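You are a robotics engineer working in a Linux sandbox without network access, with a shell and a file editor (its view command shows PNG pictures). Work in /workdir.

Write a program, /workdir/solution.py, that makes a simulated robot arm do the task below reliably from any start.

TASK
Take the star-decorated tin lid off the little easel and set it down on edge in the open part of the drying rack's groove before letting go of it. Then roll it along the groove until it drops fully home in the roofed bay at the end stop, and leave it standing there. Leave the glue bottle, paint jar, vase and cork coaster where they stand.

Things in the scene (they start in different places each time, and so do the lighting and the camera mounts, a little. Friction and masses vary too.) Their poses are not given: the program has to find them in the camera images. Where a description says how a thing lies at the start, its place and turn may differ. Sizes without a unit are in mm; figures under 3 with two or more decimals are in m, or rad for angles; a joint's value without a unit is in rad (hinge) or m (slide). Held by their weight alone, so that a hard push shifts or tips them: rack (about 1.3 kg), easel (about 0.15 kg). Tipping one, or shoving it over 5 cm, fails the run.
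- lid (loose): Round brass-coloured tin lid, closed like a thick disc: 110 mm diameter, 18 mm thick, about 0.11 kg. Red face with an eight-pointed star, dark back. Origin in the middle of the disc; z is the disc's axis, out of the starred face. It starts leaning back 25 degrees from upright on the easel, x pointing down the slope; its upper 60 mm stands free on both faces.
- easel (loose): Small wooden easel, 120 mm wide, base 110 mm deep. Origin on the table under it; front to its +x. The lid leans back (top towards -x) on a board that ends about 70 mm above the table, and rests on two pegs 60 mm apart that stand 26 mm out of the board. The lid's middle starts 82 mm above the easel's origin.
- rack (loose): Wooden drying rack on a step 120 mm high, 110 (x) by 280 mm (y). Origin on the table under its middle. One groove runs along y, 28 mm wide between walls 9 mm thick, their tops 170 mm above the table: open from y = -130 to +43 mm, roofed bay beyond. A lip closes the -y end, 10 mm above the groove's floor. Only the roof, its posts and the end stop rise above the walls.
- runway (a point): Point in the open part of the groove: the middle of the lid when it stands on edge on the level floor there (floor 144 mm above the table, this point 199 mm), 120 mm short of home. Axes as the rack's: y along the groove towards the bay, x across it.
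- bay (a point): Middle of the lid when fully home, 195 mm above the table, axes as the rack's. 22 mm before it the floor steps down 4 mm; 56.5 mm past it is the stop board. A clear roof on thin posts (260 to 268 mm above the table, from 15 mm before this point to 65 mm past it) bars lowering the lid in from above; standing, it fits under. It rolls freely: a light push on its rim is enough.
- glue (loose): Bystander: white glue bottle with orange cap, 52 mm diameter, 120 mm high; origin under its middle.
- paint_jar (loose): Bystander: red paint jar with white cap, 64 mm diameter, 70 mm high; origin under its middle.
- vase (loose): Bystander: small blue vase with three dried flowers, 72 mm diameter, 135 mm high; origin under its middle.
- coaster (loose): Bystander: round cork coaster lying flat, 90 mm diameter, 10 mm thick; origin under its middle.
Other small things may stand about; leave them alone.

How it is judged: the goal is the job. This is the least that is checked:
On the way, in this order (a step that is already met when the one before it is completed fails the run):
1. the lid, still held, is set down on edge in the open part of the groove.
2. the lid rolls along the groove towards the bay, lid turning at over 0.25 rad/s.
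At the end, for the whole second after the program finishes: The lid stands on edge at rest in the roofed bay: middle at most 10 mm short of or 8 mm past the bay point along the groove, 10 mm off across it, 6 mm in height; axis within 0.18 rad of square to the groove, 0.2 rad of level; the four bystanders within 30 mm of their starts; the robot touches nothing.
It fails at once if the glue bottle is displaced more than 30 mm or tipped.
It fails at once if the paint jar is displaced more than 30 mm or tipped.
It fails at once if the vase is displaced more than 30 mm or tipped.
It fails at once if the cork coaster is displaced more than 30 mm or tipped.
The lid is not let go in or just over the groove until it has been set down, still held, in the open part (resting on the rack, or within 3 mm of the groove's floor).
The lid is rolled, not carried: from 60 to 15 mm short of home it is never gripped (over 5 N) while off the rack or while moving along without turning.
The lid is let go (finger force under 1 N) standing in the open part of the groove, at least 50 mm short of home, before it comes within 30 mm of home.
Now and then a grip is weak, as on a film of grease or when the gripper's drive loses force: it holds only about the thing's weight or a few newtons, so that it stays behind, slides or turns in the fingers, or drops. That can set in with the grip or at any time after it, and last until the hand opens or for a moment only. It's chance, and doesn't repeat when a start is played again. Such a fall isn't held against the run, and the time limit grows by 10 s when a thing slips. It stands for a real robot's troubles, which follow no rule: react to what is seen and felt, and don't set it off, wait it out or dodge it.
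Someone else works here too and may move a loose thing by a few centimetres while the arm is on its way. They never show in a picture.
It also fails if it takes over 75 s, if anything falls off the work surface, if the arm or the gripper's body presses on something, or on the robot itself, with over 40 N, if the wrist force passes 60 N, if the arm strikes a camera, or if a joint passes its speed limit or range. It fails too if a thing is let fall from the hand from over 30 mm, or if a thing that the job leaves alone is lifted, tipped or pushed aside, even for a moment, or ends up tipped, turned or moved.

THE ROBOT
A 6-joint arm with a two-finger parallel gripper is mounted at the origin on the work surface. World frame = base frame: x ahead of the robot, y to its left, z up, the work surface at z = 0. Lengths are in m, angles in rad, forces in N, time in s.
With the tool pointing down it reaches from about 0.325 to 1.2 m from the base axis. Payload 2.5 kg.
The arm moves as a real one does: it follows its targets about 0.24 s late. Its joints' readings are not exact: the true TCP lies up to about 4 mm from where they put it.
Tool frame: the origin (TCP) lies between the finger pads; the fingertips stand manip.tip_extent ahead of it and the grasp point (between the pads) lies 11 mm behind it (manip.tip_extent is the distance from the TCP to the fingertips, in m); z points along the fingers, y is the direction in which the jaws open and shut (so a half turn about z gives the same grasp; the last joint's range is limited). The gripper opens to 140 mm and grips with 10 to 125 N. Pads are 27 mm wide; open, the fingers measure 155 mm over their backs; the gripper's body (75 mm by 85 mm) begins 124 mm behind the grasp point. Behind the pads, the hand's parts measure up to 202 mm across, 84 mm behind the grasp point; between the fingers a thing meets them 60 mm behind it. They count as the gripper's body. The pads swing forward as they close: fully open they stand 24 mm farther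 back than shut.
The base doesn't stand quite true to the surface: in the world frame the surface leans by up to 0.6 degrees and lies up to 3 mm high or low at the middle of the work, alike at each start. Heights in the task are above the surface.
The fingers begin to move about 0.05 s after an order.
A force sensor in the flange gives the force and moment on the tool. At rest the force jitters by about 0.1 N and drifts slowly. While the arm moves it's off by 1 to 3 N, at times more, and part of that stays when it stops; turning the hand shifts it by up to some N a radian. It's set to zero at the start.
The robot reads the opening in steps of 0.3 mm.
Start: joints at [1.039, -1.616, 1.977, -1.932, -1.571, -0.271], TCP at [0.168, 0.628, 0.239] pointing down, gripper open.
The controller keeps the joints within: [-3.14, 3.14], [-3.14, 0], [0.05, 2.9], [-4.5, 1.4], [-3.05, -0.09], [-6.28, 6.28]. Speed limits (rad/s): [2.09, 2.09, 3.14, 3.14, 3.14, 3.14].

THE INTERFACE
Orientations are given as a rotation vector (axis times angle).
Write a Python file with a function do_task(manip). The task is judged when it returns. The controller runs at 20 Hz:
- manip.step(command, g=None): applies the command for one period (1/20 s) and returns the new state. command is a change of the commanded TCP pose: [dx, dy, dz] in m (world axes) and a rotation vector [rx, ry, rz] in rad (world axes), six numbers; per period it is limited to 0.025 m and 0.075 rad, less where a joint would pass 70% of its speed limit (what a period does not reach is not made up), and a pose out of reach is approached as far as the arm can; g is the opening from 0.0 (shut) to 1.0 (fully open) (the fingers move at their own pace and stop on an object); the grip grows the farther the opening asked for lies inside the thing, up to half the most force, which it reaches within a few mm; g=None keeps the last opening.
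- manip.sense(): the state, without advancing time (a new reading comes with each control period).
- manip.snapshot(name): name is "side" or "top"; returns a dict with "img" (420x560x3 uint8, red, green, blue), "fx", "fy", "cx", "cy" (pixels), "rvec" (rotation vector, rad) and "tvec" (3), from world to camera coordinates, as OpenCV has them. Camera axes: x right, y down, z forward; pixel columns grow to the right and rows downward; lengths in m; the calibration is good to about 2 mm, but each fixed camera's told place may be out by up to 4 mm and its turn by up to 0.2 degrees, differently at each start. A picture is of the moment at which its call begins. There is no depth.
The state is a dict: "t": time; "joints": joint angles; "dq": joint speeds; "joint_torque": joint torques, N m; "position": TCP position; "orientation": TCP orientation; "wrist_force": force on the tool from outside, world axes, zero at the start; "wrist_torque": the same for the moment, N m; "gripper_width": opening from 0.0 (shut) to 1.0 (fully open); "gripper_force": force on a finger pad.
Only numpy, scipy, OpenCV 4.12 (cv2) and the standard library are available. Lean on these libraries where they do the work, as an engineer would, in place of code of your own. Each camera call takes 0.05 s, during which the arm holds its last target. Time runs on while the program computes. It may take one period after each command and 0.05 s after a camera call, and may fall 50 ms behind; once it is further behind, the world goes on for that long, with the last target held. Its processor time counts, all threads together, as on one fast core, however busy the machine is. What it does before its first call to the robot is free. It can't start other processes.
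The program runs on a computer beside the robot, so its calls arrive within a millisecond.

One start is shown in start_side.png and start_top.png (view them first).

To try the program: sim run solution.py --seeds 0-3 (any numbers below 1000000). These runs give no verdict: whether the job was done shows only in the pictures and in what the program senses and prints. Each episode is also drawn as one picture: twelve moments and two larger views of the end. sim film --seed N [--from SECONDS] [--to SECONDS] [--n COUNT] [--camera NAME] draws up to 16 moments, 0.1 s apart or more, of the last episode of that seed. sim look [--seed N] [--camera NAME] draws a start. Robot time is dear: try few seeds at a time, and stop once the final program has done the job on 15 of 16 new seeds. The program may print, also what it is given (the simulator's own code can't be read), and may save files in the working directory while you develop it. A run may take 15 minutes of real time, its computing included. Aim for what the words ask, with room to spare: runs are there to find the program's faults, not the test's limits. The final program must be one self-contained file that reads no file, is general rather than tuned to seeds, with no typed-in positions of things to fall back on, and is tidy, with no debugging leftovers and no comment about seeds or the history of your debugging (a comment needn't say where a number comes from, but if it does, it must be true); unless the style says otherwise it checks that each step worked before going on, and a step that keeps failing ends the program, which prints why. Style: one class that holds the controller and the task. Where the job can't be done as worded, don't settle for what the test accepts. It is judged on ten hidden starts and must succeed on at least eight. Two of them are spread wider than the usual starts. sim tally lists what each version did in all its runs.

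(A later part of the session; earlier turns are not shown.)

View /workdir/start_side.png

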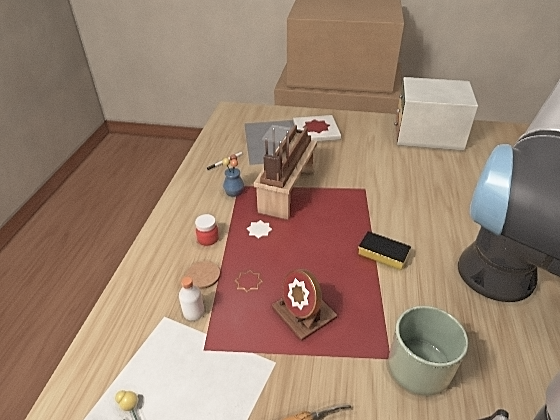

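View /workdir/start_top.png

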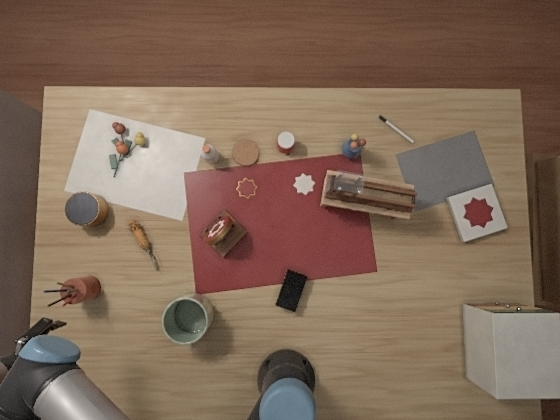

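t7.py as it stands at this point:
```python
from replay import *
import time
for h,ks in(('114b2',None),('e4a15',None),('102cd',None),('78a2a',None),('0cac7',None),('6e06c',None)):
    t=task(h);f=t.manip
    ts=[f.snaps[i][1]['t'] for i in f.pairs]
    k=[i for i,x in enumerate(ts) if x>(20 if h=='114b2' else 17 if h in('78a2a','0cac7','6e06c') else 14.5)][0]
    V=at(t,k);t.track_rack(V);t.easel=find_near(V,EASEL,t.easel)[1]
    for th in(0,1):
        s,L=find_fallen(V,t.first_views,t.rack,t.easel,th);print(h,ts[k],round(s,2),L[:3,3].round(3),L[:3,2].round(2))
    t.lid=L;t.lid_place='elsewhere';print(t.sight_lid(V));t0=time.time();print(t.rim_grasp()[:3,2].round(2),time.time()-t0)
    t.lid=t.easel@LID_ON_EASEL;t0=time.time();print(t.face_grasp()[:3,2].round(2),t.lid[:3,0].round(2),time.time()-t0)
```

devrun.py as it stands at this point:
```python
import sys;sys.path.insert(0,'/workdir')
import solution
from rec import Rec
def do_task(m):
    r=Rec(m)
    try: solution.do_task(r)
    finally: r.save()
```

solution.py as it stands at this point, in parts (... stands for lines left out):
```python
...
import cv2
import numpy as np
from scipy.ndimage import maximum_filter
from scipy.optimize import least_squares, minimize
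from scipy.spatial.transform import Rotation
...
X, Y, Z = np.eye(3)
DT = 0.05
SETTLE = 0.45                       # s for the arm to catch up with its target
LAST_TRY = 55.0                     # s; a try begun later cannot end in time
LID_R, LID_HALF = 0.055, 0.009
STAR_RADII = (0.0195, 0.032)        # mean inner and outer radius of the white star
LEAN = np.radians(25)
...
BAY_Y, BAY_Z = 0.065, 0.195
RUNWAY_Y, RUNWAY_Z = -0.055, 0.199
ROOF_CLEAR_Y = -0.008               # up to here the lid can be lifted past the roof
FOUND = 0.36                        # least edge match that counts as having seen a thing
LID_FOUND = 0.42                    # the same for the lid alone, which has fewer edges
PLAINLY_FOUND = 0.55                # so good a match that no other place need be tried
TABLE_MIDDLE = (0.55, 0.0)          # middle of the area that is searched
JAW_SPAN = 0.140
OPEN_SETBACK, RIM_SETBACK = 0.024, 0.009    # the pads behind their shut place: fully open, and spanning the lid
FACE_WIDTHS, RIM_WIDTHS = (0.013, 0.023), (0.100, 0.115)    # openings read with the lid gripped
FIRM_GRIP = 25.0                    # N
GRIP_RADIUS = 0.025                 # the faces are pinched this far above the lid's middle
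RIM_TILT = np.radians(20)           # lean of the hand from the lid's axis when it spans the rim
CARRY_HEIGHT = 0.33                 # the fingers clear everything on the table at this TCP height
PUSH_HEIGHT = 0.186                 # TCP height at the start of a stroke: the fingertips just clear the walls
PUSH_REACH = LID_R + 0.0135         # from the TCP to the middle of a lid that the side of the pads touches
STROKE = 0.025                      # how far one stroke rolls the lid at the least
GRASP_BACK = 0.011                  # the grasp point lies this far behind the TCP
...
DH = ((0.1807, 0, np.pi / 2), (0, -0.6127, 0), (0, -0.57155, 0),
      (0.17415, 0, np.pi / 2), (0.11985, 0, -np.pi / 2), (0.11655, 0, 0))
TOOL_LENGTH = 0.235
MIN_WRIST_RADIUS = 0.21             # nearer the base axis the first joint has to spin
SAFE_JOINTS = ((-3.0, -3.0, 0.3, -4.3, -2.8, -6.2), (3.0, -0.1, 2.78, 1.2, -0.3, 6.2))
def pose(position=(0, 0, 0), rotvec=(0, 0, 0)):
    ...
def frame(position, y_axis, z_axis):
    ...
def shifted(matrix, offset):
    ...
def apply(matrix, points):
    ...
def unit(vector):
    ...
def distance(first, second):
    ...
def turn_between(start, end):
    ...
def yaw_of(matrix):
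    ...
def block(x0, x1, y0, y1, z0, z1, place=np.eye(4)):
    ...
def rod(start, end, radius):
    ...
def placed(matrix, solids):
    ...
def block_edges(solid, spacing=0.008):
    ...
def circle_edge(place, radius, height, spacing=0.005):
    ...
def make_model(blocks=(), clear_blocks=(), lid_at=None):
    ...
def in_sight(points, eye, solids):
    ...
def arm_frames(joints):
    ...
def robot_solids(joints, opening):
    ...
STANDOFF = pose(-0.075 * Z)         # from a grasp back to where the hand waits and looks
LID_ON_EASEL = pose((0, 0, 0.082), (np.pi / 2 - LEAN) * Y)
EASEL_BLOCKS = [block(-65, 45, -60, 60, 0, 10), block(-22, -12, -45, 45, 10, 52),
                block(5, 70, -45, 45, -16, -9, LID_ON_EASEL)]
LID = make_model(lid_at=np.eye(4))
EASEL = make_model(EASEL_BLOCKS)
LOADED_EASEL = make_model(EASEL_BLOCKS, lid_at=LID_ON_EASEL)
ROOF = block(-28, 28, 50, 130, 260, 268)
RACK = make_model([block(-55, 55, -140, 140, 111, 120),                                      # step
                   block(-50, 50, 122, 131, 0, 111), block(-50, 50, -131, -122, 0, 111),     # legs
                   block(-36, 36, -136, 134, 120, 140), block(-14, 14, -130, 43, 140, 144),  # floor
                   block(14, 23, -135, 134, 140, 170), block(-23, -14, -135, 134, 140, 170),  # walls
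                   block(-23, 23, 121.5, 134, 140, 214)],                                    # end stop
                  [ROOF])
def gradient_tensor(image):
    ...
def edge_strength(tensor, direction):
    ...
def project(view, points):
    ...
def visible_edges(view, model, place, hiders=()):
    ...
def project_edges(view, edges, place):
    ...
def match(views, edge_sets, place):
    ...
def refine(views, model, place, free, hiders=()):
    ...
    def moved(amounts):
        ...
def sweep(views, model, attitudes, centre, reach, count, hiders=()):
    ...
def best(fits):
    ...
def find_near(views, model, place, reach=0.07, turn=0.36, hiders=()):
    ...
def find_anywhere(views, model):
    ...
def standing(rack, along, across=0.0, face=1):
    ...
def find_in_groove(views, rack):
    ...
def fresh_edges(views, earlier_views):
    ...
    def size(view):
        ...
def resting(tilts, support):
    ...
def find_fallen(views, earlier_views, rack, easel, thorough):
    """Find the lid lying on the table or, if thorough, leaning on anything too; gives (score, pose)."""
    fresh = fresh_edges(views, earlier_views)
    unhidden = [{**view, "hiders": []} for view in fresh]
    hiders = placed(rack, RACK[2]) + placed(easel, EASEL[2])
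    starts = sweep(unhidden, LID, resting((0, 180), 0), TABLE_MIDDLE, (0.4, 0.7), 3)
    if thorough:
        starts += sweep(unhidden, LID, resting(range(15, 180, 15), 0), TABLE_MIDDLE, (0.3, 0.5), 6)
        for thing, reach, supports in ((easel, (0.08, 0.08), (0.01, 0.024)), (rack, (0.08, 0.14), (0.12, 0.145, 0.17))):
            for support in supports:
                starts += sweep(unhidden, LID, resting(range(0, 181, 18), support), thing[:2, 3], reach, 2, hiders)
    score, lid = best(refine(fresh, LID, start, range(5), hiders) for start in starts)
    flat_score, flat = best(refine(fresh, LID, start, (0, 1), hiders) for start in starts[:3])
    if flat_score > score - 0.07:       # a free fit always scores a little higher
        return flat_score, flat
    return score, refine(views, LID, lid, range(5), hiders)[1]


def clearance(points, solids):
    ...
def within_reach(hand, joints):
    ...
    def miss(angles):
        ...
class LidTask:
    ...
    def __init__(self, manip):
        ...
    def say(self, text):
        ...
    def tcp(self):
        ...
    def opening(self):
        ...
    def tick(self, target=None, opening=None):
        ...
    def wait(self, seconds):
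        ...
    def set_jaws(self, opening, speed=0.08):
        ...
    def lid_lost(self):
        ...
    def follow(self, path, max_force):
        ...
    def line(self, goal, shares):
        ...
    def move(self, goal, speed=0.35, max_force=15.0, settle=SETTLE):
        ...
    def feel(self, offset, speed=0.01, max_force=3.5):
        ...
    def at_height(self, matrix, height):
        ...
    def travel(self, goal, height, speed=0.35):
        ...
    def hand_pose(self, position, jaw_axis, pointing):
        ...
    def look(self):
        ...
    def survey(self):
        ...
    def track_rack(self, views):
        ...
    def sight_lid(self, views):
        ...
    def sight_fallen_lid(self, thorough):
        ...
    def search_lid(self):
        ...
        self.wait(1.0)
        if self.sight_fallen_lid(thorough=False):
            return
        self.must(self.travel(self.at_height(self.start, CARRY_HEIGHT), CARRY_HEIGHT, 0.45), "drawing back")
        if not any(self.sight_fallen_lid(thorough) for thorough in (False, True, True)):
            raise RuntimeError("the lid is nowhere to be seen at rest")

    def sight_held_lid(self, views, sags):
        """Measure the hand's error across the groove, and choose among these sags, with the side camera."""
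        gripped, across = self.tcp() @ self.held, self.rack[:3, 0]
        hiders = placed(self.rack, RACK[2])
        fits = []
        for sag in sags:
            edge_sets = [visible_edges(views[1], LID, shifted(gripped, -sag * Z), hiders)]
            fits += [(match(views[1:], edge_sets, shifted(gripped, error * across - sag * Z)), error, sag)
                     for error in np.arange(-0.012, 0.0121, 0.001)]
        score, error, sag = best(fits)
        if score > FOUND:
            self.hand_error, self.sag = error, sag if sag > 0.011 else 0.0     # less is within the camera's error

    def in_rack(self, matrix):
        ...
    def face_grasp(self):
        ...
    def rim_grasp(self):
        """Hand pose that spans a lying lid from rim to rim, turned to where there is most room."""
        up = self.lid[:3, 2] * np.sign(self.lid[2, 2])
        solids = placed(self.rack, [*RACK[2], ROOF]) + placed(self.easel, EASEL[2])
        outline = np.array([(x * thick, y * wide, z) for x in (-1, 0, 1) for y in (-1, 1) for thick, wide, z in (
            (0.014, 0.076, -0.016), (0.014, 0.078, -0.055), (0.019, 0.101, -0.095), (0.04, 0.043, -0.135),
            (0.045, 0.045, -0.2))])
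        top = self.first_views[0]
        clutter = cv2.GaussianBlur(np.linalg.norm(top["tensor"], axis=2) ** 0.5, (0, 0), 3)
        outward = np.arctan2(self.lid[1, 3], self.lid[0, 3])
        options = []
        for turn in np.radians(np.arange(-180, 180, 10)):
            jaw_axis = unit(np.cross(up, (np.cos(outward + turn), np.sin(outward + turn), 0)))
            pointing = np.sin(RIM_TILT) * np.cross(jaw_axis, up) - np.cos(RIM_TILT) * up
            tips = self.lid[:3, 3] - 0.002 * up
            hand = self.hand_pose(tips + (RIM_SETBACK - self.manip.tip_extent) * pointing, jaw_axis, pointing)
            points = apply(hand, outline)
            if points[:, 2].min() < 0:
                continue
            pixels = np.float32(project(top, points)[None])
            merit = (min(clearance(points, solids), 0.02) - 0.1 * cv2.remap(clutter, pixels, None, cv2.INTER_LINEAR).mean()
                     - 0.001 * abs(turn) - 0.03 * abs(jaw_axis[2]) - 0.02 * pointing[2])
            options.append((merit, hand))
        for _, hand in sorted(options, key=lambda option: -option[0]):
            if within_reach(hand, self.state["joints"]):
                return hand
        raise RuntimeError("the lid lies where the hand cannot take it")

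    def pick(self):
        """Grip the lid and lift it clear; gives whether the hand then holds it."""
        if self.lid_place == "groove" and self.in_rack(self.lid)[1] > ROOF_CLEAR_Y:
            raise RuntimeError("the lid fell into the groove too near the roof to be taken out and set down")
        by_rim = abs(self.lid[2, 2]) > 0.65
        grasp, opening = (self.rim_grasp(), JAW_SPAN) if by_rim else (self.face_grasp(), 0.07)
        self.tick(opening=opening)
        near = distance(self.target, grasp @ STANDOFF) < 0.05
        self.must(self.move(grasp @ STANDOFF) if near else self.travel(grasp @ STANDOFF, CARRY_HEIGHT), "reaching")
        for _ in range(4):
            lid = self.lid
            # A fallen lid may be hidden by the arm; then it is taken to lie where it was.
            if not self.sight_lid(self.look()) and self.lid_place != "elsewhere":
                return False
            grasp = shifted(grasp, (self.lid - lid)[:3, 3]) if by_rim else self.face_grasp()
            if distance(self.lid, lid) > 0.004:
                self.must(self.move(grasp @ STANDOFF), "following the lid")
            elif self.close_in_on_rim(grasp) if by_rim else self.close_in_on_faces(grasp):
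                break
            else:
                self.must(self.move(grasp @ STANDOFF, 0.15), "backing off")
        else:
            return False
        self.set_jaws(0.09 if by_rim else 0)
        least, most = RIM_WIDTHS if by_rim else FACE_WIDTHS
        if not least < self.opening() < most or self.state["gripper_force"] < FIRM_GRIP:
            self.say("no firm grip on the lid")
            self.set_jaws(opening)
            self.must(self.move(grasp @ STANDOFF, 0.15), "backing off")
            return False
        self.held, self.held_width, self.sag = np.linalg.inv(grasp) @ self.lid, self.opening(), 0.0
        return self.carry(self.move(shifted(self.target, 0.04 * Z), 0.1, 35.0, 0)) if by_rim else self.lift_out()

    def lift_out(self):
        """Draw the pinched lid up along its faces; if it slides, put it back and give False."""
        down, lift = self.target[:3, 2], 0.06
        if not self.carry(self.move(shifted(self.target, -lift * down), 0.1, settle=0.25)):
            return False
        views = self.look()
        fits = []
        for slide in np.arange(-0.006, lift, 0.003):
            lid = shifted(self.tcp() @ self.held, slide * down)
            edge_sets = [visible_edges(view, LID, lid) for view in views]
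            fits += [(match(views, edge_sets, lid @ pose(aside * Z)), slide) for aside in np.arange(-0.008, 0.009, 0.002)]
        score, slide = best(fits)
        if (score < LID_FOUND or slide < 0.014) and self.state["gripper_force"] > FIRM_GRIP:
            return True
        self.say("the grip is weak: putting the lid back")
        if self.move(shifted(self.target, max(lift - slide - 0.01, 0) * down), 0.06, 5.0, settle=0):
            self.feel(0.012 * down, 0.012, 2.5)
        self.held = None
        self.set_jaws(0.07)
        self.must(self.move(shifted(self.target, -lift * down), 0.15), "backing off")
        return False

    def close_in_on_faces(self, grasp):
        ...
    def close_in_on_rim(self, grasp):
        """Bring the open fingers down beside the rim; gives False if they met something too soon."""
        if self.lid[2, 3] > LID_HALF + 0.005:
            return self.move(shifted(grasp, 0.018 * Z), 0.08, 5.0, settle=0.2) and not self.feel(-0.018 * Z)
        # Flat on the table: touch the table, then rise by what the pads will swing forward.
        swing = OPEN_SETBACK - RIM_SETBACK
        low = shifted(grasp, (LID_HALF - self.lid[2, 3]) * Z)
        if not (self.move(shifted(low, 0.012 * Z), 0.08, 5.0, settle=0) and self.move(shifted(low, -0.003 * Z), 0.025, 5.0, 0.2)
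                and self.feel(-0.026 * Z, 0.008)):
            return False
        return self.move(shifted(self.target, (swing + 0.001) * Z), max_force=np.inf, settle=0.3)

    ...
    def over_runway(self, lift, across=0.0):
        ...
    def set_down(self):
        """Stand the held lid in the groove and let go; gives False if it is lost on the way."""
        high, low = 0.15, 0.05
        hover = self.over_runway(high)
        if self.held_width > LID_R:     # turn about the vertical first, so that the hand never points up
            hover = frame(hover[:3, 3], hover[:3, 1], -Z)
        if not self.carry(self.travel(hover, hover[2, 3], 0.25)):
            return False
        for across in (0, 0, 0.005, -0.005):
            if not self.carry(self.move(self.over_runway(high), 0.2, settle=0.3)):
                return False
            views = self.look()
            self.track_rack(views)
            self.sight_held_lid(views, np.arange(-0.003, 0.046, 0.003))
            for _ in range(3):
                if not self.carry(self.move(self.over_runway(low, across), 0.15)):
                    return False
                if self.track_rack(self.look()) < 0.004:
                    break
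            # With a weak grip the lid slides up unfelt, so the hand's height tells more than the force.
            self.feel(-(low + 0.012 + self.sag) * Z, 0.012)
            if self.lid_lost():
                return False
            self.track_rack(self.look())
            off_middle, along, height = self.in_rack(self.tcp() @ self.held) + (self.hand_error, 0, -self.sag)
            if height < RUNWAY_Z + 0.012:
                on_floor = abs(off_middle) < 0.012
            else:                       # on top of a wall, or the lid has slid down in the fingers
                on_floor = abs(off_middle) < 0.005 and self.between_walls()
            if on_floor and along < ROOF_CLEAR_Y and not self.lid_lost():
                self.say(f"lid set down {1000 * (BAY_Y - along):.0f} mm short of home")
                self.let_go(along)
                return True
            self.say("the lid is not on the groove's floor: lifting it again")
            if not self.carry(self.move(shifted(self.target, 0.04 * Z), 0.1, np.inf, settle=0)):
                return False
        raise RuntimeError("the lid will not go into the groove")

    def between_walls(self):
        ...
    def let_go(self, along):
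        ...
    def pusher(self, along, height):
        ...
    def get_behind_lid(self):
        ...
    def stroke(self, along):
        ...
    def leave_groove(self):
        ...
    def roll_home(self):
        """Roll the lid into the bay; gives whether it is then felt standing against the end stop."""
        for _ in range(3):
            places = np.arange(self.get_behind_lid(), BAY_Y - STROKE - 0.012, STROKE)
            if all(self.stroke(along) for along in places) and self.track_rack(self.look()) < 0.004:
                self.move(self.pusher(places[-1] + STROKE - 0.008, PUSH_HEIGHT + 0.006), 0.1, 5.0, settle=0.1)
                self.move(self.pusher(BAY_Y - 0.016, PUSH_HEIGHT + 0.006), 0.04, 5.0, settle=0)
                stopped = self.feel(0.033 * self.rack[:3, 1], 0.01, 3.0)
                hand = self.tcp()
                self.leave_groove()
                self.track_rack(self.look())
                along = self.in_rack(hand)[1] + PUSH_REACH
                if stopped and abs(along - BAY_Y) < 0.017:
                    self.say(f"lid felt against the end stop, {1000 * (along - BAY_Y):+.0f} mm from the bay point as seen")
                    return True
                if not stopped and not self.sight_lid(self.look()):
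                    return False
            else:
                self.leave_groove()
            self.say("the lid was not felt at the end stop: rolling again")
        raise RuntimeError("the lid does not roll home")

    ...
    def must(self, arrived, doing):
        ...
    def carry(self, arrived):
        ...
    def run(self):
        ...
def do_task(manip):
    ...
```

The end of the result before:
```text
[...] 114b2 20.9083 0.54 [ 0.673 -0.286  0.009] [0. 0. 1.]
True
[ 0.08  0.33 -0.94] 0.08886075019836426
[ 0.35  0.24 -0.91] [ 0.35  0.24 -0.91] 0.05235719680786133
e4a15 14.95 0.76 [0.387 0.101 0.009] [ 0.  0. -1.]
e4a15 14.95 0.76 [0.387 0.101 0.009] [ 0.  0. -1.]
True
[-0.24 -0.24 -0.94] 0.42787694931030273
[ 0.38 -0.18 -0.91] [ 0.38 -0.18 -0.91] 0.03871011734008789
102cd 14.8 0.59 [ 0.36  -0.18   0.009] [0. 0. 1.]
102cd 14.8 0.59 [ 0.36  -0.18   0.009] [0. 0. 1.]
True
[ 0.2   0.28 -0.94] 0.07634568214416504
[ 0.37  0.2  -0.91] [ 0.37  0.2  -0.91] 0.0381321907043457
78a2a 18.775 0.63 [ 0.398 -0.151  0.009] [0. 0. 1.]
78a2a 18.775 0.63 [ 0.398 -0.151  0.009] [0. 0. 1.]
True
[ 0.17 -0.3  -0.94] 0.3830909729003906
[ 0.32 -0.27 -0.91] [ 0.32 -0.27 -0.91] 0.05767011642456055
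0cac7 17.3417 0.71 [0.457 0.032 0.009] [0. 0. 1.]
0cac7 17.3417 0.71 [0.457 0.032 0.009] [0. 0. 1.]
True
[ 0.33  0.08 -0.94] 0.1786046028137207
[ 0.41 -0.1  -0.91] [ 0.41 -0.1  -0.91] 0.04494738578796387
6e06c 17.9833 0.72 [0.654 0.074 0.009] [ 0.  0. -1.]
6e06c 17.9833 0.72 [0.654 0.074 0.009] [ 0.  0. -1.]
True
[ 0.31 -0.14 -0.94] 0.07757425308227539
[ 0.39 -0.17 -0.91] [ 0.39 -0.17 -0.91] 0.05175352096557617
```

```bash
cd /workdir; python3 - <<'E'
s=open('body.py').read()
def rep(a,b):
    global s
    assert s.count(a)==1,a
    s=s.replace(a,b)
rep('''    if flat_score > score - 0.07:       # a free fit always scores a little higher
        return flat_score, flat
    return score, refine(views, LID, lid, range(5), hiders)[1]
''','''    lid = refine(views, LID, lid, range(5), hiders)[1]
    # A tilt is believed only if it is marked and both cameras see the lid, or if the lid plainly is not flat.
    seen_by_both = all(len(visible_edges(view, LID, lid, hiders)[0]) > 50 for view in views)
    tilted = seen_by_both and (abs(lid[2, 2]) < np.cos(0.07) or lid[2, 3] > LID_HALF + 0.005)
    return (score, lid) if score > flat_score + (0.02 if tilted else 0.1) else (flat_score, flat)
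''')
rep('''        for thing, reach, supports in ((easel, (0.08, 0.08), (0.01, 0.024)), (rack, (0.08, 0.14), (0.12, 0.145, 0.17))):
''','''        for thing, reach, supports in ((easel, (0.08, 0.08), (0.01, 0.024)),
                                       (rack, (0.08, 0.14), (0.12, 0.145, 0.17))):
''')
rep('''            merit = (min(clearance(points, solids), 0.02) - 0.1 * cv2.remap(clutter, pixels, None, cv2.INTER_LINEAR).mean()
                     - 0.001 * abs(turn) - 0.03 * abs(jaw_axis[2]) - 0.02 * pointing[2])
            options.append((merit, hand))
''','''            room = min(clearance(points, solids), 0.02) - 0.1 * cv2.remap(clutter, pixels, None, cv2.INTER_LINEAR).mean()
            awkwardness = 0.001 * abs(turn) + 0.03 * abs(jaw_axis[2]) + 0.02 * pointing[2]
            options.append((room - awkwardness, hand))
'''.replace("            room = min(clearance(points, solids), 0.02) - 0.1 * cv2.remap(clutter, pixels, None, cv2.INTER_LINEAR).mean()\n","            crowding = cv2.remap(clutter, pixels, None, cv2.INTER_LINEAR).mean()\n            room = min(clearance(points, solids), 0.02) - 0.1 * crowding\n"))
rep('''    def sight_held_lid(self, views, sags):
        """Measure the hand's error across the groove, and choose among these sags, with the side camera."""''','''    def sight_held_lid(self, views):
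        """Measure the hand's error across the groove and the lid's sag with the side camera."""''')
rep("for sag in sags:","for sag in np.arange(-0.003, 0.046, 0.003):")
rep("self.sight_held_lid(views, np.arange(-0.003, 0.046, 0.003))","self.sight_held_lid(views)")
rep('''            fits += [(match(views, edge_sets, lid @ pose(aside * Z)), slide) for aside in np.arange(-0.008, 0.009, 0.002)]''','''            fits += [(match(views, edge_sets, lid @ pose(aside * Z)), slide)
                     for aside in np.arange(-0.008, 0.009, 0.002)]''')
rep('''        if not (self.move(shifted(low, 0.012 * Z), 0.08, 5.0, settle=0) and self.move(shifted(low, -0.003 * Z), 0.025, 5.0, 0.2)
                and self''','''        if not (self.move(shifted(low, 0.012 * Z), 0.08, 5.0, settle=0)
                and self.move(shifted(low, -0.003 * Z), 0.025, 5.0, settle=0.2)
                and self''')
rep('''f"lid felt against the end stop, {1000 * (along - BAY_Y):+.0f} mm from the bay point as seen"''','''f"lid felt against the end stop, {1000 * (along - BAY_Y):+.0f} mm from the bay as seen"''')
rep('''            elif self.close_in_on_rim(grasp) if by_rim else self.close_in_on_faces(grasp):''','''            elif close_in(grasp):''')
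rep('''        self.tick(opening=opening)
        near''','''        close_in = self.close_in_on_rim if by_rim else self.close_in_on_faces
        self.tick(opening=opening)
        near''')
open('body.py','w').write(s)
E
cat head.py body.py > solution.py; awk 'length>120{print FILENAME": "FNR}' solution.py;OPENBLAS_NUM_THREADS=1 python3 t7.py | grep -E '^[0-9a-f]{5} '; sed -n '/    def pick/,$p' solution.py; sim run solution.py --seeds 100-103
```

```text
114b2 20.9083 0.54 [ 0.673 -0.286  0.009] [0. 0. 1.]
114b2 20.9083 0.54 [ 0.673 -0.286  0.009] [0. 0. 1.]
e4a15 14.95 0.76 [0.387 0.101 0.009] [ 0.  0. -1.]
e4a15 14.95 0.76 [0.387 0.101 0.009] [ 0.  0. -1.]
102cd 14.8 0.61 [ 0.363 -0.174  0.015] [-0.1   0.02  0.99]
102cd 14.8 0.61 [ 0.363 -0.174  0.015] [-0.1   0.02  0.99]
78a2a 18.775 0.69 [ 0.398 -0.149  0.018] [-0.03  0.09  1.  ]
78a2a 18.775 0.69 [ 0.398 -0.149  0.018] [-0.03  0.09  1.  ]
0cac7 17.3417 0.71 [0.457 0.032 0.009] [0. 0. 1.]
0cac7 17.3417 0.71 [0.457 0.032 0.009] [0. 0. 1.]
6e06c 17.9833 0.72 [0.654 0.074 0.009] [ 0.  0. -1.]
6e06c 17.9833 0.72 [0.654 0.074 0.009] [ 0.  0. -1.]
    def pick(self):
        """Grip the lid and lift it clear; gives whether the hand then holds it."""
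        if self.lid_place == "groove" and self.in_rack(self.lid)[1] > ROOF_CLEAR_Y:
            raise RuntimeError("the lid fell into the groove too near the roof to be taken out and set down")
        by_rim = abs(self.lid[2, 2]) > 0.65
        grasp, opening = (self.rim_grasp(), JAW_SPAN) if by_rim else (self.face_grasp(), 0.07)
        close_in = self.close_in_on_rim if by_rim else self.close_in_on_faces
        self.tick(opening=opening)
        near = distance(self.target, grasp @ STANDOFF) < 0.05
        self.must(self.move(grasp @ STANDOFF) if near else self.travel(grasp @ STANDOFF, CARRY_HEIGHT), "reaching")
        for _ in range(4):
            lid = self.lid
            # A fallen lid may be hidden by the arm; then it is taken to lie where it was.
            if not self.sight_lid(self.look()) and self.lid_place != "elsewhere":
                return False
            grasp = shifted(grasp, (self.lid - lid)[:3, 3]) if by_rim else self.face_grasp()
            if distance(self.lid, lid) > 0.004:
                self.must(self.move(grasp @ STANDOFF), "following the lid")
            elif close_in(grasp):
                break
            else:
                self.must(self.move(grasp @ STANDOFF, 0.15), "backing off")
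        else:
            return False
        self.set_jaws(0.09 if by_rim else 0)
        least, most = RIM_WIDTHS if by_rim else FACE_WIDTHS
        if not least < self.opening() < most or self.state["gripper_force"] < FIRM_GRIP:
            self.say("no firm grip on the lid")
            self.set_jaws(opening)
            self.must(self.move(grasp @ STANDOFF, 0.15), "backing off")
            return False
        self.held, self.held_width, self.sag = np.linalg.inv(grasp) @ self.lid, self.opening(), 0.0
        return self.carry(self.move(shifted(self.target, 0.04 * Z), 0.1, 35.0, 0)) if by_rim else self.lift_out()

    def lift_out(self):
        """Draw the pinched lid up along its faces; if it slides, put it back and give False."""
        down, lift = self.target[:3, 2], 0.06
        if not self.carry(self.move(shifted(self.target, -lift * down), 0.1, settle=0.25)):
            return False
        views = self.look()
        fits = []
        for slide in np.arange(-0.006, lift, 0.003):
            lid = shifted(self.tcp() @ self.held, slide * down)
            edge_sets = [visible_edges(view, LID, lid) for view in views]
            fits += [(match(views, edge_sets, lid @ pose(aside * Z)), slide)
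                     for aside in np.arange(-0.008, 0.009, 0.002)]
        score, slide = best(fits)
        if (score < LID_FOUND or slide < 0.014) and self.state["gripper_force"] > FIRM_GRIP:
            return True
        self.say("the grip is weak: putting the lid back")
        if self.move(shifted(self.target, max(lift - slide - 0.01, 0) * down), 0.06, 5.0, settle=0):
            self.feel(0.012 * down, 0.012, 2.5)
        self.held = None
        self.set_jaws(0.07)
        self.must(self.move(shifted(self.target, -lift * down), 0.15), "backing off")
        return False

    def close_in_on_faces(self, grasp):
        """Bring the open fingers astride the lid; gives False if they met something or the lid has moved."""
        if not self.move(grasp, 0.08, max_force=5.0):
            return False
        if self.lid_place != "easel":
            return True
        easel = find_near(self.look(), LOADED_EASEL, self.easel)[1]
        return distance(easel, self.easel) < 0.008

    def close_in_on_rim(self, grasp):
        """Bring the open fingers down beside the rim; gives False if they met something too soon."""
        if self.lid[2, 3] > LID_HALF + 0.005:
            return self.move(shifted(grasp, 0.018 * Z), 0.08, 5.0, settle=0.2) and not self.feel(-0.018 * Z)
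        # Flat on the table: touch the table, then rise by what the pads will swing forward.
        swing = OPEN_SETBACK - RIM_SETBACK
        low = shifted(grasp, (LID_HALF - self.lid[2, 3]) * Z)
        if not (self.move(shifted(low, 0.012 * Z), 0.08, 5.0, settle=0)
                and self.move(shifted(low, -0.003 * Z), 0.025, 5.0, settle=0.2)
                and self.feel(-0.026 * Z, 0.008)):
            return False
        return self.move(shifted(self.target, (swing + 0.001) * Z), max_force=np.inf, settle=0.3)

    # ---- setting it down ----

    def over_runway(self, lift, across=0.0):
        """Hand pose that holds the lid on edge this far above the runway point."""
        if self.held_width < LID_R:
            hand = self.hand_pose((0, 0, 0), self.rack[:3, 0], -Z)
        else:
            outward = self.rack[:3, 0] * np.sign(self.rack[:3, 0] @ self.rack[:3, 3])
            pointing = -np.cos(RIM_TILT) * outward - np.sin(RIM_TILT) * Z
            options = [frame((0, 0, 0), sign * self.rack[:3, 1], pointing) for sign in (1, -1)]
            hand = min(options, key=lambda option: abs((option @ self.held)[2, 2]))
        middle = apply(self.rack, (across - self.hand_error, RUNWAY_Y, RUNWAY_Z + lift + self.sag))
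        return shifted(hand, middle - (hand @ self.held)[:3, 3])

    def set_down(self):
        """Stand the held lid in the groove and let go; gives False if it is lost on the way."""
        high, low = 0.15, 0.05
        hover = self.over_runway(high)
        if self.held_width > LID_R:     # turn about the vertical first, so that the hand never points up
            hover = frame(hover[:3, 3], hover[:3, 1], -Z)
        if not self.carry(self.travel(hover, hover[2, 3], 0.25)):
            return False
        for across in (0, 0, 0.005, -0.005):
            if not self.carry(self.move(self.over_runway(high), 0.2, settle=0.3)):
                return False
            views = self.look()
            self.track_rack(views)
            self.sight_held_lid(views)
            for _ in range(3):
                if not self.carry(self.move(self.over_runway(low, across), 0.15)):
                    return False
                if self.track_rack(self.look()) < 0.004:
                    break
            # With a weak grip the lid slides up unfelt, so the hand's height tells more than the force.
            self.feel(-(low + 0.012 + self.sag) * Z, 0.012)
            if self.lid_lost():
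                return False
            self.track_rack(self.look())
            off_middle, along, height = self.in_rack(self.tcp() @ self.held) + (self.hand_error, 0, -self.sag)
            if height < RUNWAY_Z + 0.012:
                on_floor = abs(off_middle) < 0.012
            else:                       # on top of a wall, or the lid has slid down in the fingers
                on_floor = abs(off_middle) < 0.005 and self.between_walls()
            if on_floor and along < ROOF_CLEAR_Y and not self.lid_lost():
                self.say(f"lid set down {1000 * (BAY_Y - along):.0f} mm short of home")
                self.let_go(along)
                return True
            self.say("the lid is not on the groove's floor: lifting it again")
            if not self.carry(self.move(shifted(self.target, 0.04 * Z), 0.1, np.inf, settle=0)):
                return False
        raise RuntimeError("the lid will not go into the groove")

    def between_walls(self):
        """Feel sideways for a wall; if there is one, stand the lid on the floor again and give True."""
        across = self.rack[:3, 0]
        self.move(shifted(self.target, 0.003 * Z), max_force=np.inf, settle=0.3)
        return (self.feel(0.013 * across, 0.007, 2.5)
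                and self.move(shifted(self.target, -0.005 * across), max_force=np.inf, settle=0.3)
                and self.feel(-0.008 * Z))

    def let_go(self, along):
        self.held, self.lid_place, self.released_at = None, "groove", along
        if self.held_width > LID_R:     # a lid held by the rim is not centred, so it told little about the hand
            self.hand_error = 0.0
        self.set_jaws(min(self.held_width + 0.04, JAW_SPAN))
        self.must(self.move(self.target @ pose(-0.07 * Z), settle=0), "letting go")

    # ---- rolling it home ----

    def pusher(self, along, height):
        """Hand pose in which the side of the shut fingers meets a lid whose middle is at this place."""
        return self.hand_pose(apply(self.rack, (-self.hand_error, along - PUSH_REACH, height)), self.rack[:3, 0], -Z)

    def get_behind_lid(self):
        """Lower the shut fingers behind the lid; gives where its middle is along the groove, at the least."""
        along = self.released_at
        for _ in range(4):
            self.must(self.move(self.pusher(along - 0.025, 0.28)), "going behind the lid")
            self.tick(opening=0)
            views = self.look()
            if self.track_rack(views) > 0.004:
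                continue
            score, lid = find_in_groove(views, self.rack)
            if score > LID_FOUND and self.in_rack(lid)[1] < along - 0.01:
                along = self.in_rack(lid)[1]
            elif self.move(self.pusher(along - 0.025, PUSH_HEIGHT), 0.07, max_force=5.0, settle=0.2):
                return along
            else:
                self.leave_groove()
        raise RuntimeError("the fingers cannot get behind the lid")

    def stroke(self, along):
        """Roll the lid on from this place with the shut fingers; gives False if they are stopped.

        The back of a rolling rim goes up as fast as it goes forward. The fingers do the same, for
        pushed level, their pads would brake the rim and slide the lid along.
        """
        advances = np.arange(-0.008, STROKE + 0.004, 0.06 * DT)
        return (self.move(self.pusher(along + advances[0], PUSH_HEIGHT), 0.1, max_force=5.0, settle=0.1)
                and self.follow([self.pusher(along + a, PUSH_HEIGHT + max(a + 0.004, 0)) for a in advances], 5.0))

    def leave_groove(self):
        self.must(self.move(shifted(self.target, -0.012 * self.rack[:3, 1]), 0.1, 25.0, settle=0)
                  and self.move(self.at_height(self.target, 0.30), 0.2), "leaving the groove")

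    def roll_home(self):
        """Roll the lid into the bay; gives whether it is then felt standing against the end stop."""
        for _ in range(3):
            places = np.arange(self.get_behind_lid(), BAY_Y - STROKE - 0.012, STROKE)
            if all(self.stroke(along) for along in places) and self.track_rack(self.look()) < 0.004:
                self.move(self.pusher(places[-1] + STROKE - 0.008, PUSH_HEIGHT + 0.006), 0.1, 5.0, settle=0.1)
                self.move(self.pusher(BAY_Y - 0.016, PUSH_HEIGHT + 0.006), 0.04, 5.0, settle=0)
                stopped = self.feel(0.033 * self.rack[:3, 1], 0.01, 3.0)
                hand = self.tcp()
                self.leave_groove()
                self.track_rack(self.look())
                along = self.in_rack(hand)[1] + PUSH_REACH
                if stopped and abs(along - BAY_Y) < 0.017:
                    self.say(f"lid felt against the end stop, {1000 * (along - BAY_Y):+.0f} mm from the bay as seen")
                    return True
                if not stopped and not self.sight_lid(self.look()):
                    return False
            else:
                self.leave_groove()
            self.say("the lid was not felt at the end stop: rolling again")
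        raise RuntimeError("the lid does not roll home")

    # ---- the whole job ----

    def must(self, arrived, doing):
        if not arrived:
            raise RuntimeError(f"the hand ran into something while {doing}")

    def carry(self, arrived):
        """Gives whether the lid is still in the hand after a move."""
        self.must(arrived or self.lid_lost(), "carrying the lid")
        return not self.lid_lost()

    def run(self):
        self.survey()
        for _ in range(4):
            if self.pick() and self.set_down() and self.roll_home():
                self.say("done: the lid stands in the bay")
                return
            if self.state["t"] > LAST_TRY:
                raise RuntimeError("the lid got away and there is no time for another try")
            self.say("the lid is not in hand: looking for it")
            dropped, self.held = self.held is not None, None
            if dropped or self.lid_place == "groove" or not self.sight_lid(self.look()):
                self.search_lid()
        raise RuntimeError("the lid keeps getting away")


def do_task(manip):
    task = LidTask(manip)
    try:
        task.run()
    except RuntimeError as error:
        task.say(f"giving up: {error}")
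seed 100: ran (45.24 s, 4.54 s of it while the program computed)
  peaks (forces smoothed over 0.04 s; joint_speed as a share of its limit): {'wrist_N': 12.72, 'joint_speed': 0.6}
  printed:
     27.8 s  lid set down 120 mm short of home
     43.8 s  lid felt against the end stop, +3 mm from the bay as seen
     43.8 s  done: the lid stands in the bay
seed 101: ran (40.83 s, 4.58 s of it while the program computed)
  peaks (forces smoothed over 0.04 s; joint_speed as a share of its limit): {'wrist_N': 14.92, 'joint_speed': 0.41}
  printed:
     23.8 s  lid set down 119 mm short of home
     39.2 s  lid felt against the end stop, -2 mm from the bay as seen
     39.2 s  done: the lid stands in the bay
seed 102: ran (48.42 s, 5.07 s of it while the program computed)
  peaks (forces smoothed over 0.04 s; joint_speed as a share of its limit): {'wrist_N': 3.76, 'joint_speed': 0.51}; upsets: ['rack was moved 26 mm at 20.9 s']
  printed:
     22.1 s  the rack has moved 25 mm
     22.1 s  the lid is not on the groove's floor: lifting it again
     31.4 s  lid set down 120 mm short of home
     46.8 s  lid felt against the end stop, -2 mm from the bay as seen
     46.8 s  done: the lid stands in the bay
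seed 103: ran (39.28 s, 4.63 s of it while the program computed)
  peaks (forces smoothed over 0.04 s; joint_speed as a share of its limit): {'wrist_N': 15.36, 'joint_speed': 0.43}; upsets: ['rack was moved 18 mm at 19.7 s']
  printed:
     23.8 s  the rack has moved 18 mm
     23.8 s  lid set down 103 mm short of home
     37.7 s  lid felt against the end stop, -9 mm from the bay as seen
     37.7 s  done: the lid stands in the bay
seed 100 drawn, picture: /workdir/pics/film_33_100.png
seed 101 drawn, picture: /workdir/pics/film_33_101.png
seed 102 drawn, picture: /workdir/pics/film_33_102.png
seed 103 drawn, picture: /workdir/pics/film_33_103.png
4 run
```

```bash
cd /workdir; sim film --seed 102 --from 20 --to 34 --n 16;  sim run devrun.py --seeds 100,102
```

View /workdir/pics/film_33_102.png

```text
picture: /workdir/pics/part_1_102.png
seed 100: ran (44.29 s, 3.59 s of it while the program computed)
  peaks (forces smoothed over 0.04 s; joint_speed as a share of its limit): {'wrist_N': 12.62, 'joint_speed': 0.6}
  printed:
     27.1 s  lid set down 120 mm short of home
     42.7 s  lid felt against the end stop, +2 mm from the bay as seen
     42.7 s  done: the lid stands in the bay
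    log 7a865
seed 102: ran (48.17 s, 4.92 s of it while the program computed)
  peaks (forces smoothed over 0.04 s; joint_speed as a share of its limit): {'wrist_N': 16.46, 'joint_speed': 0.51}; upsets: ['rack was moved 26 mm at 20.7 s']
  printed:
     21.9 s  the rack has moved 26 mm
     21.9 s  the lid is not on the groove's floor: lifting it again
     31.1 s  lid set down 120 mm short of home
     46.6 s  lid felt against the end stop, -2 mm from the bay as seen
     46.6 s  done: the lid stands in the bay
    log f2e89
seed 100 drawn, picture: /workdir/pics/film_35_100.png
seed 102 drawn, picture: /workdir/pics/film_35_102.png
2 run
```

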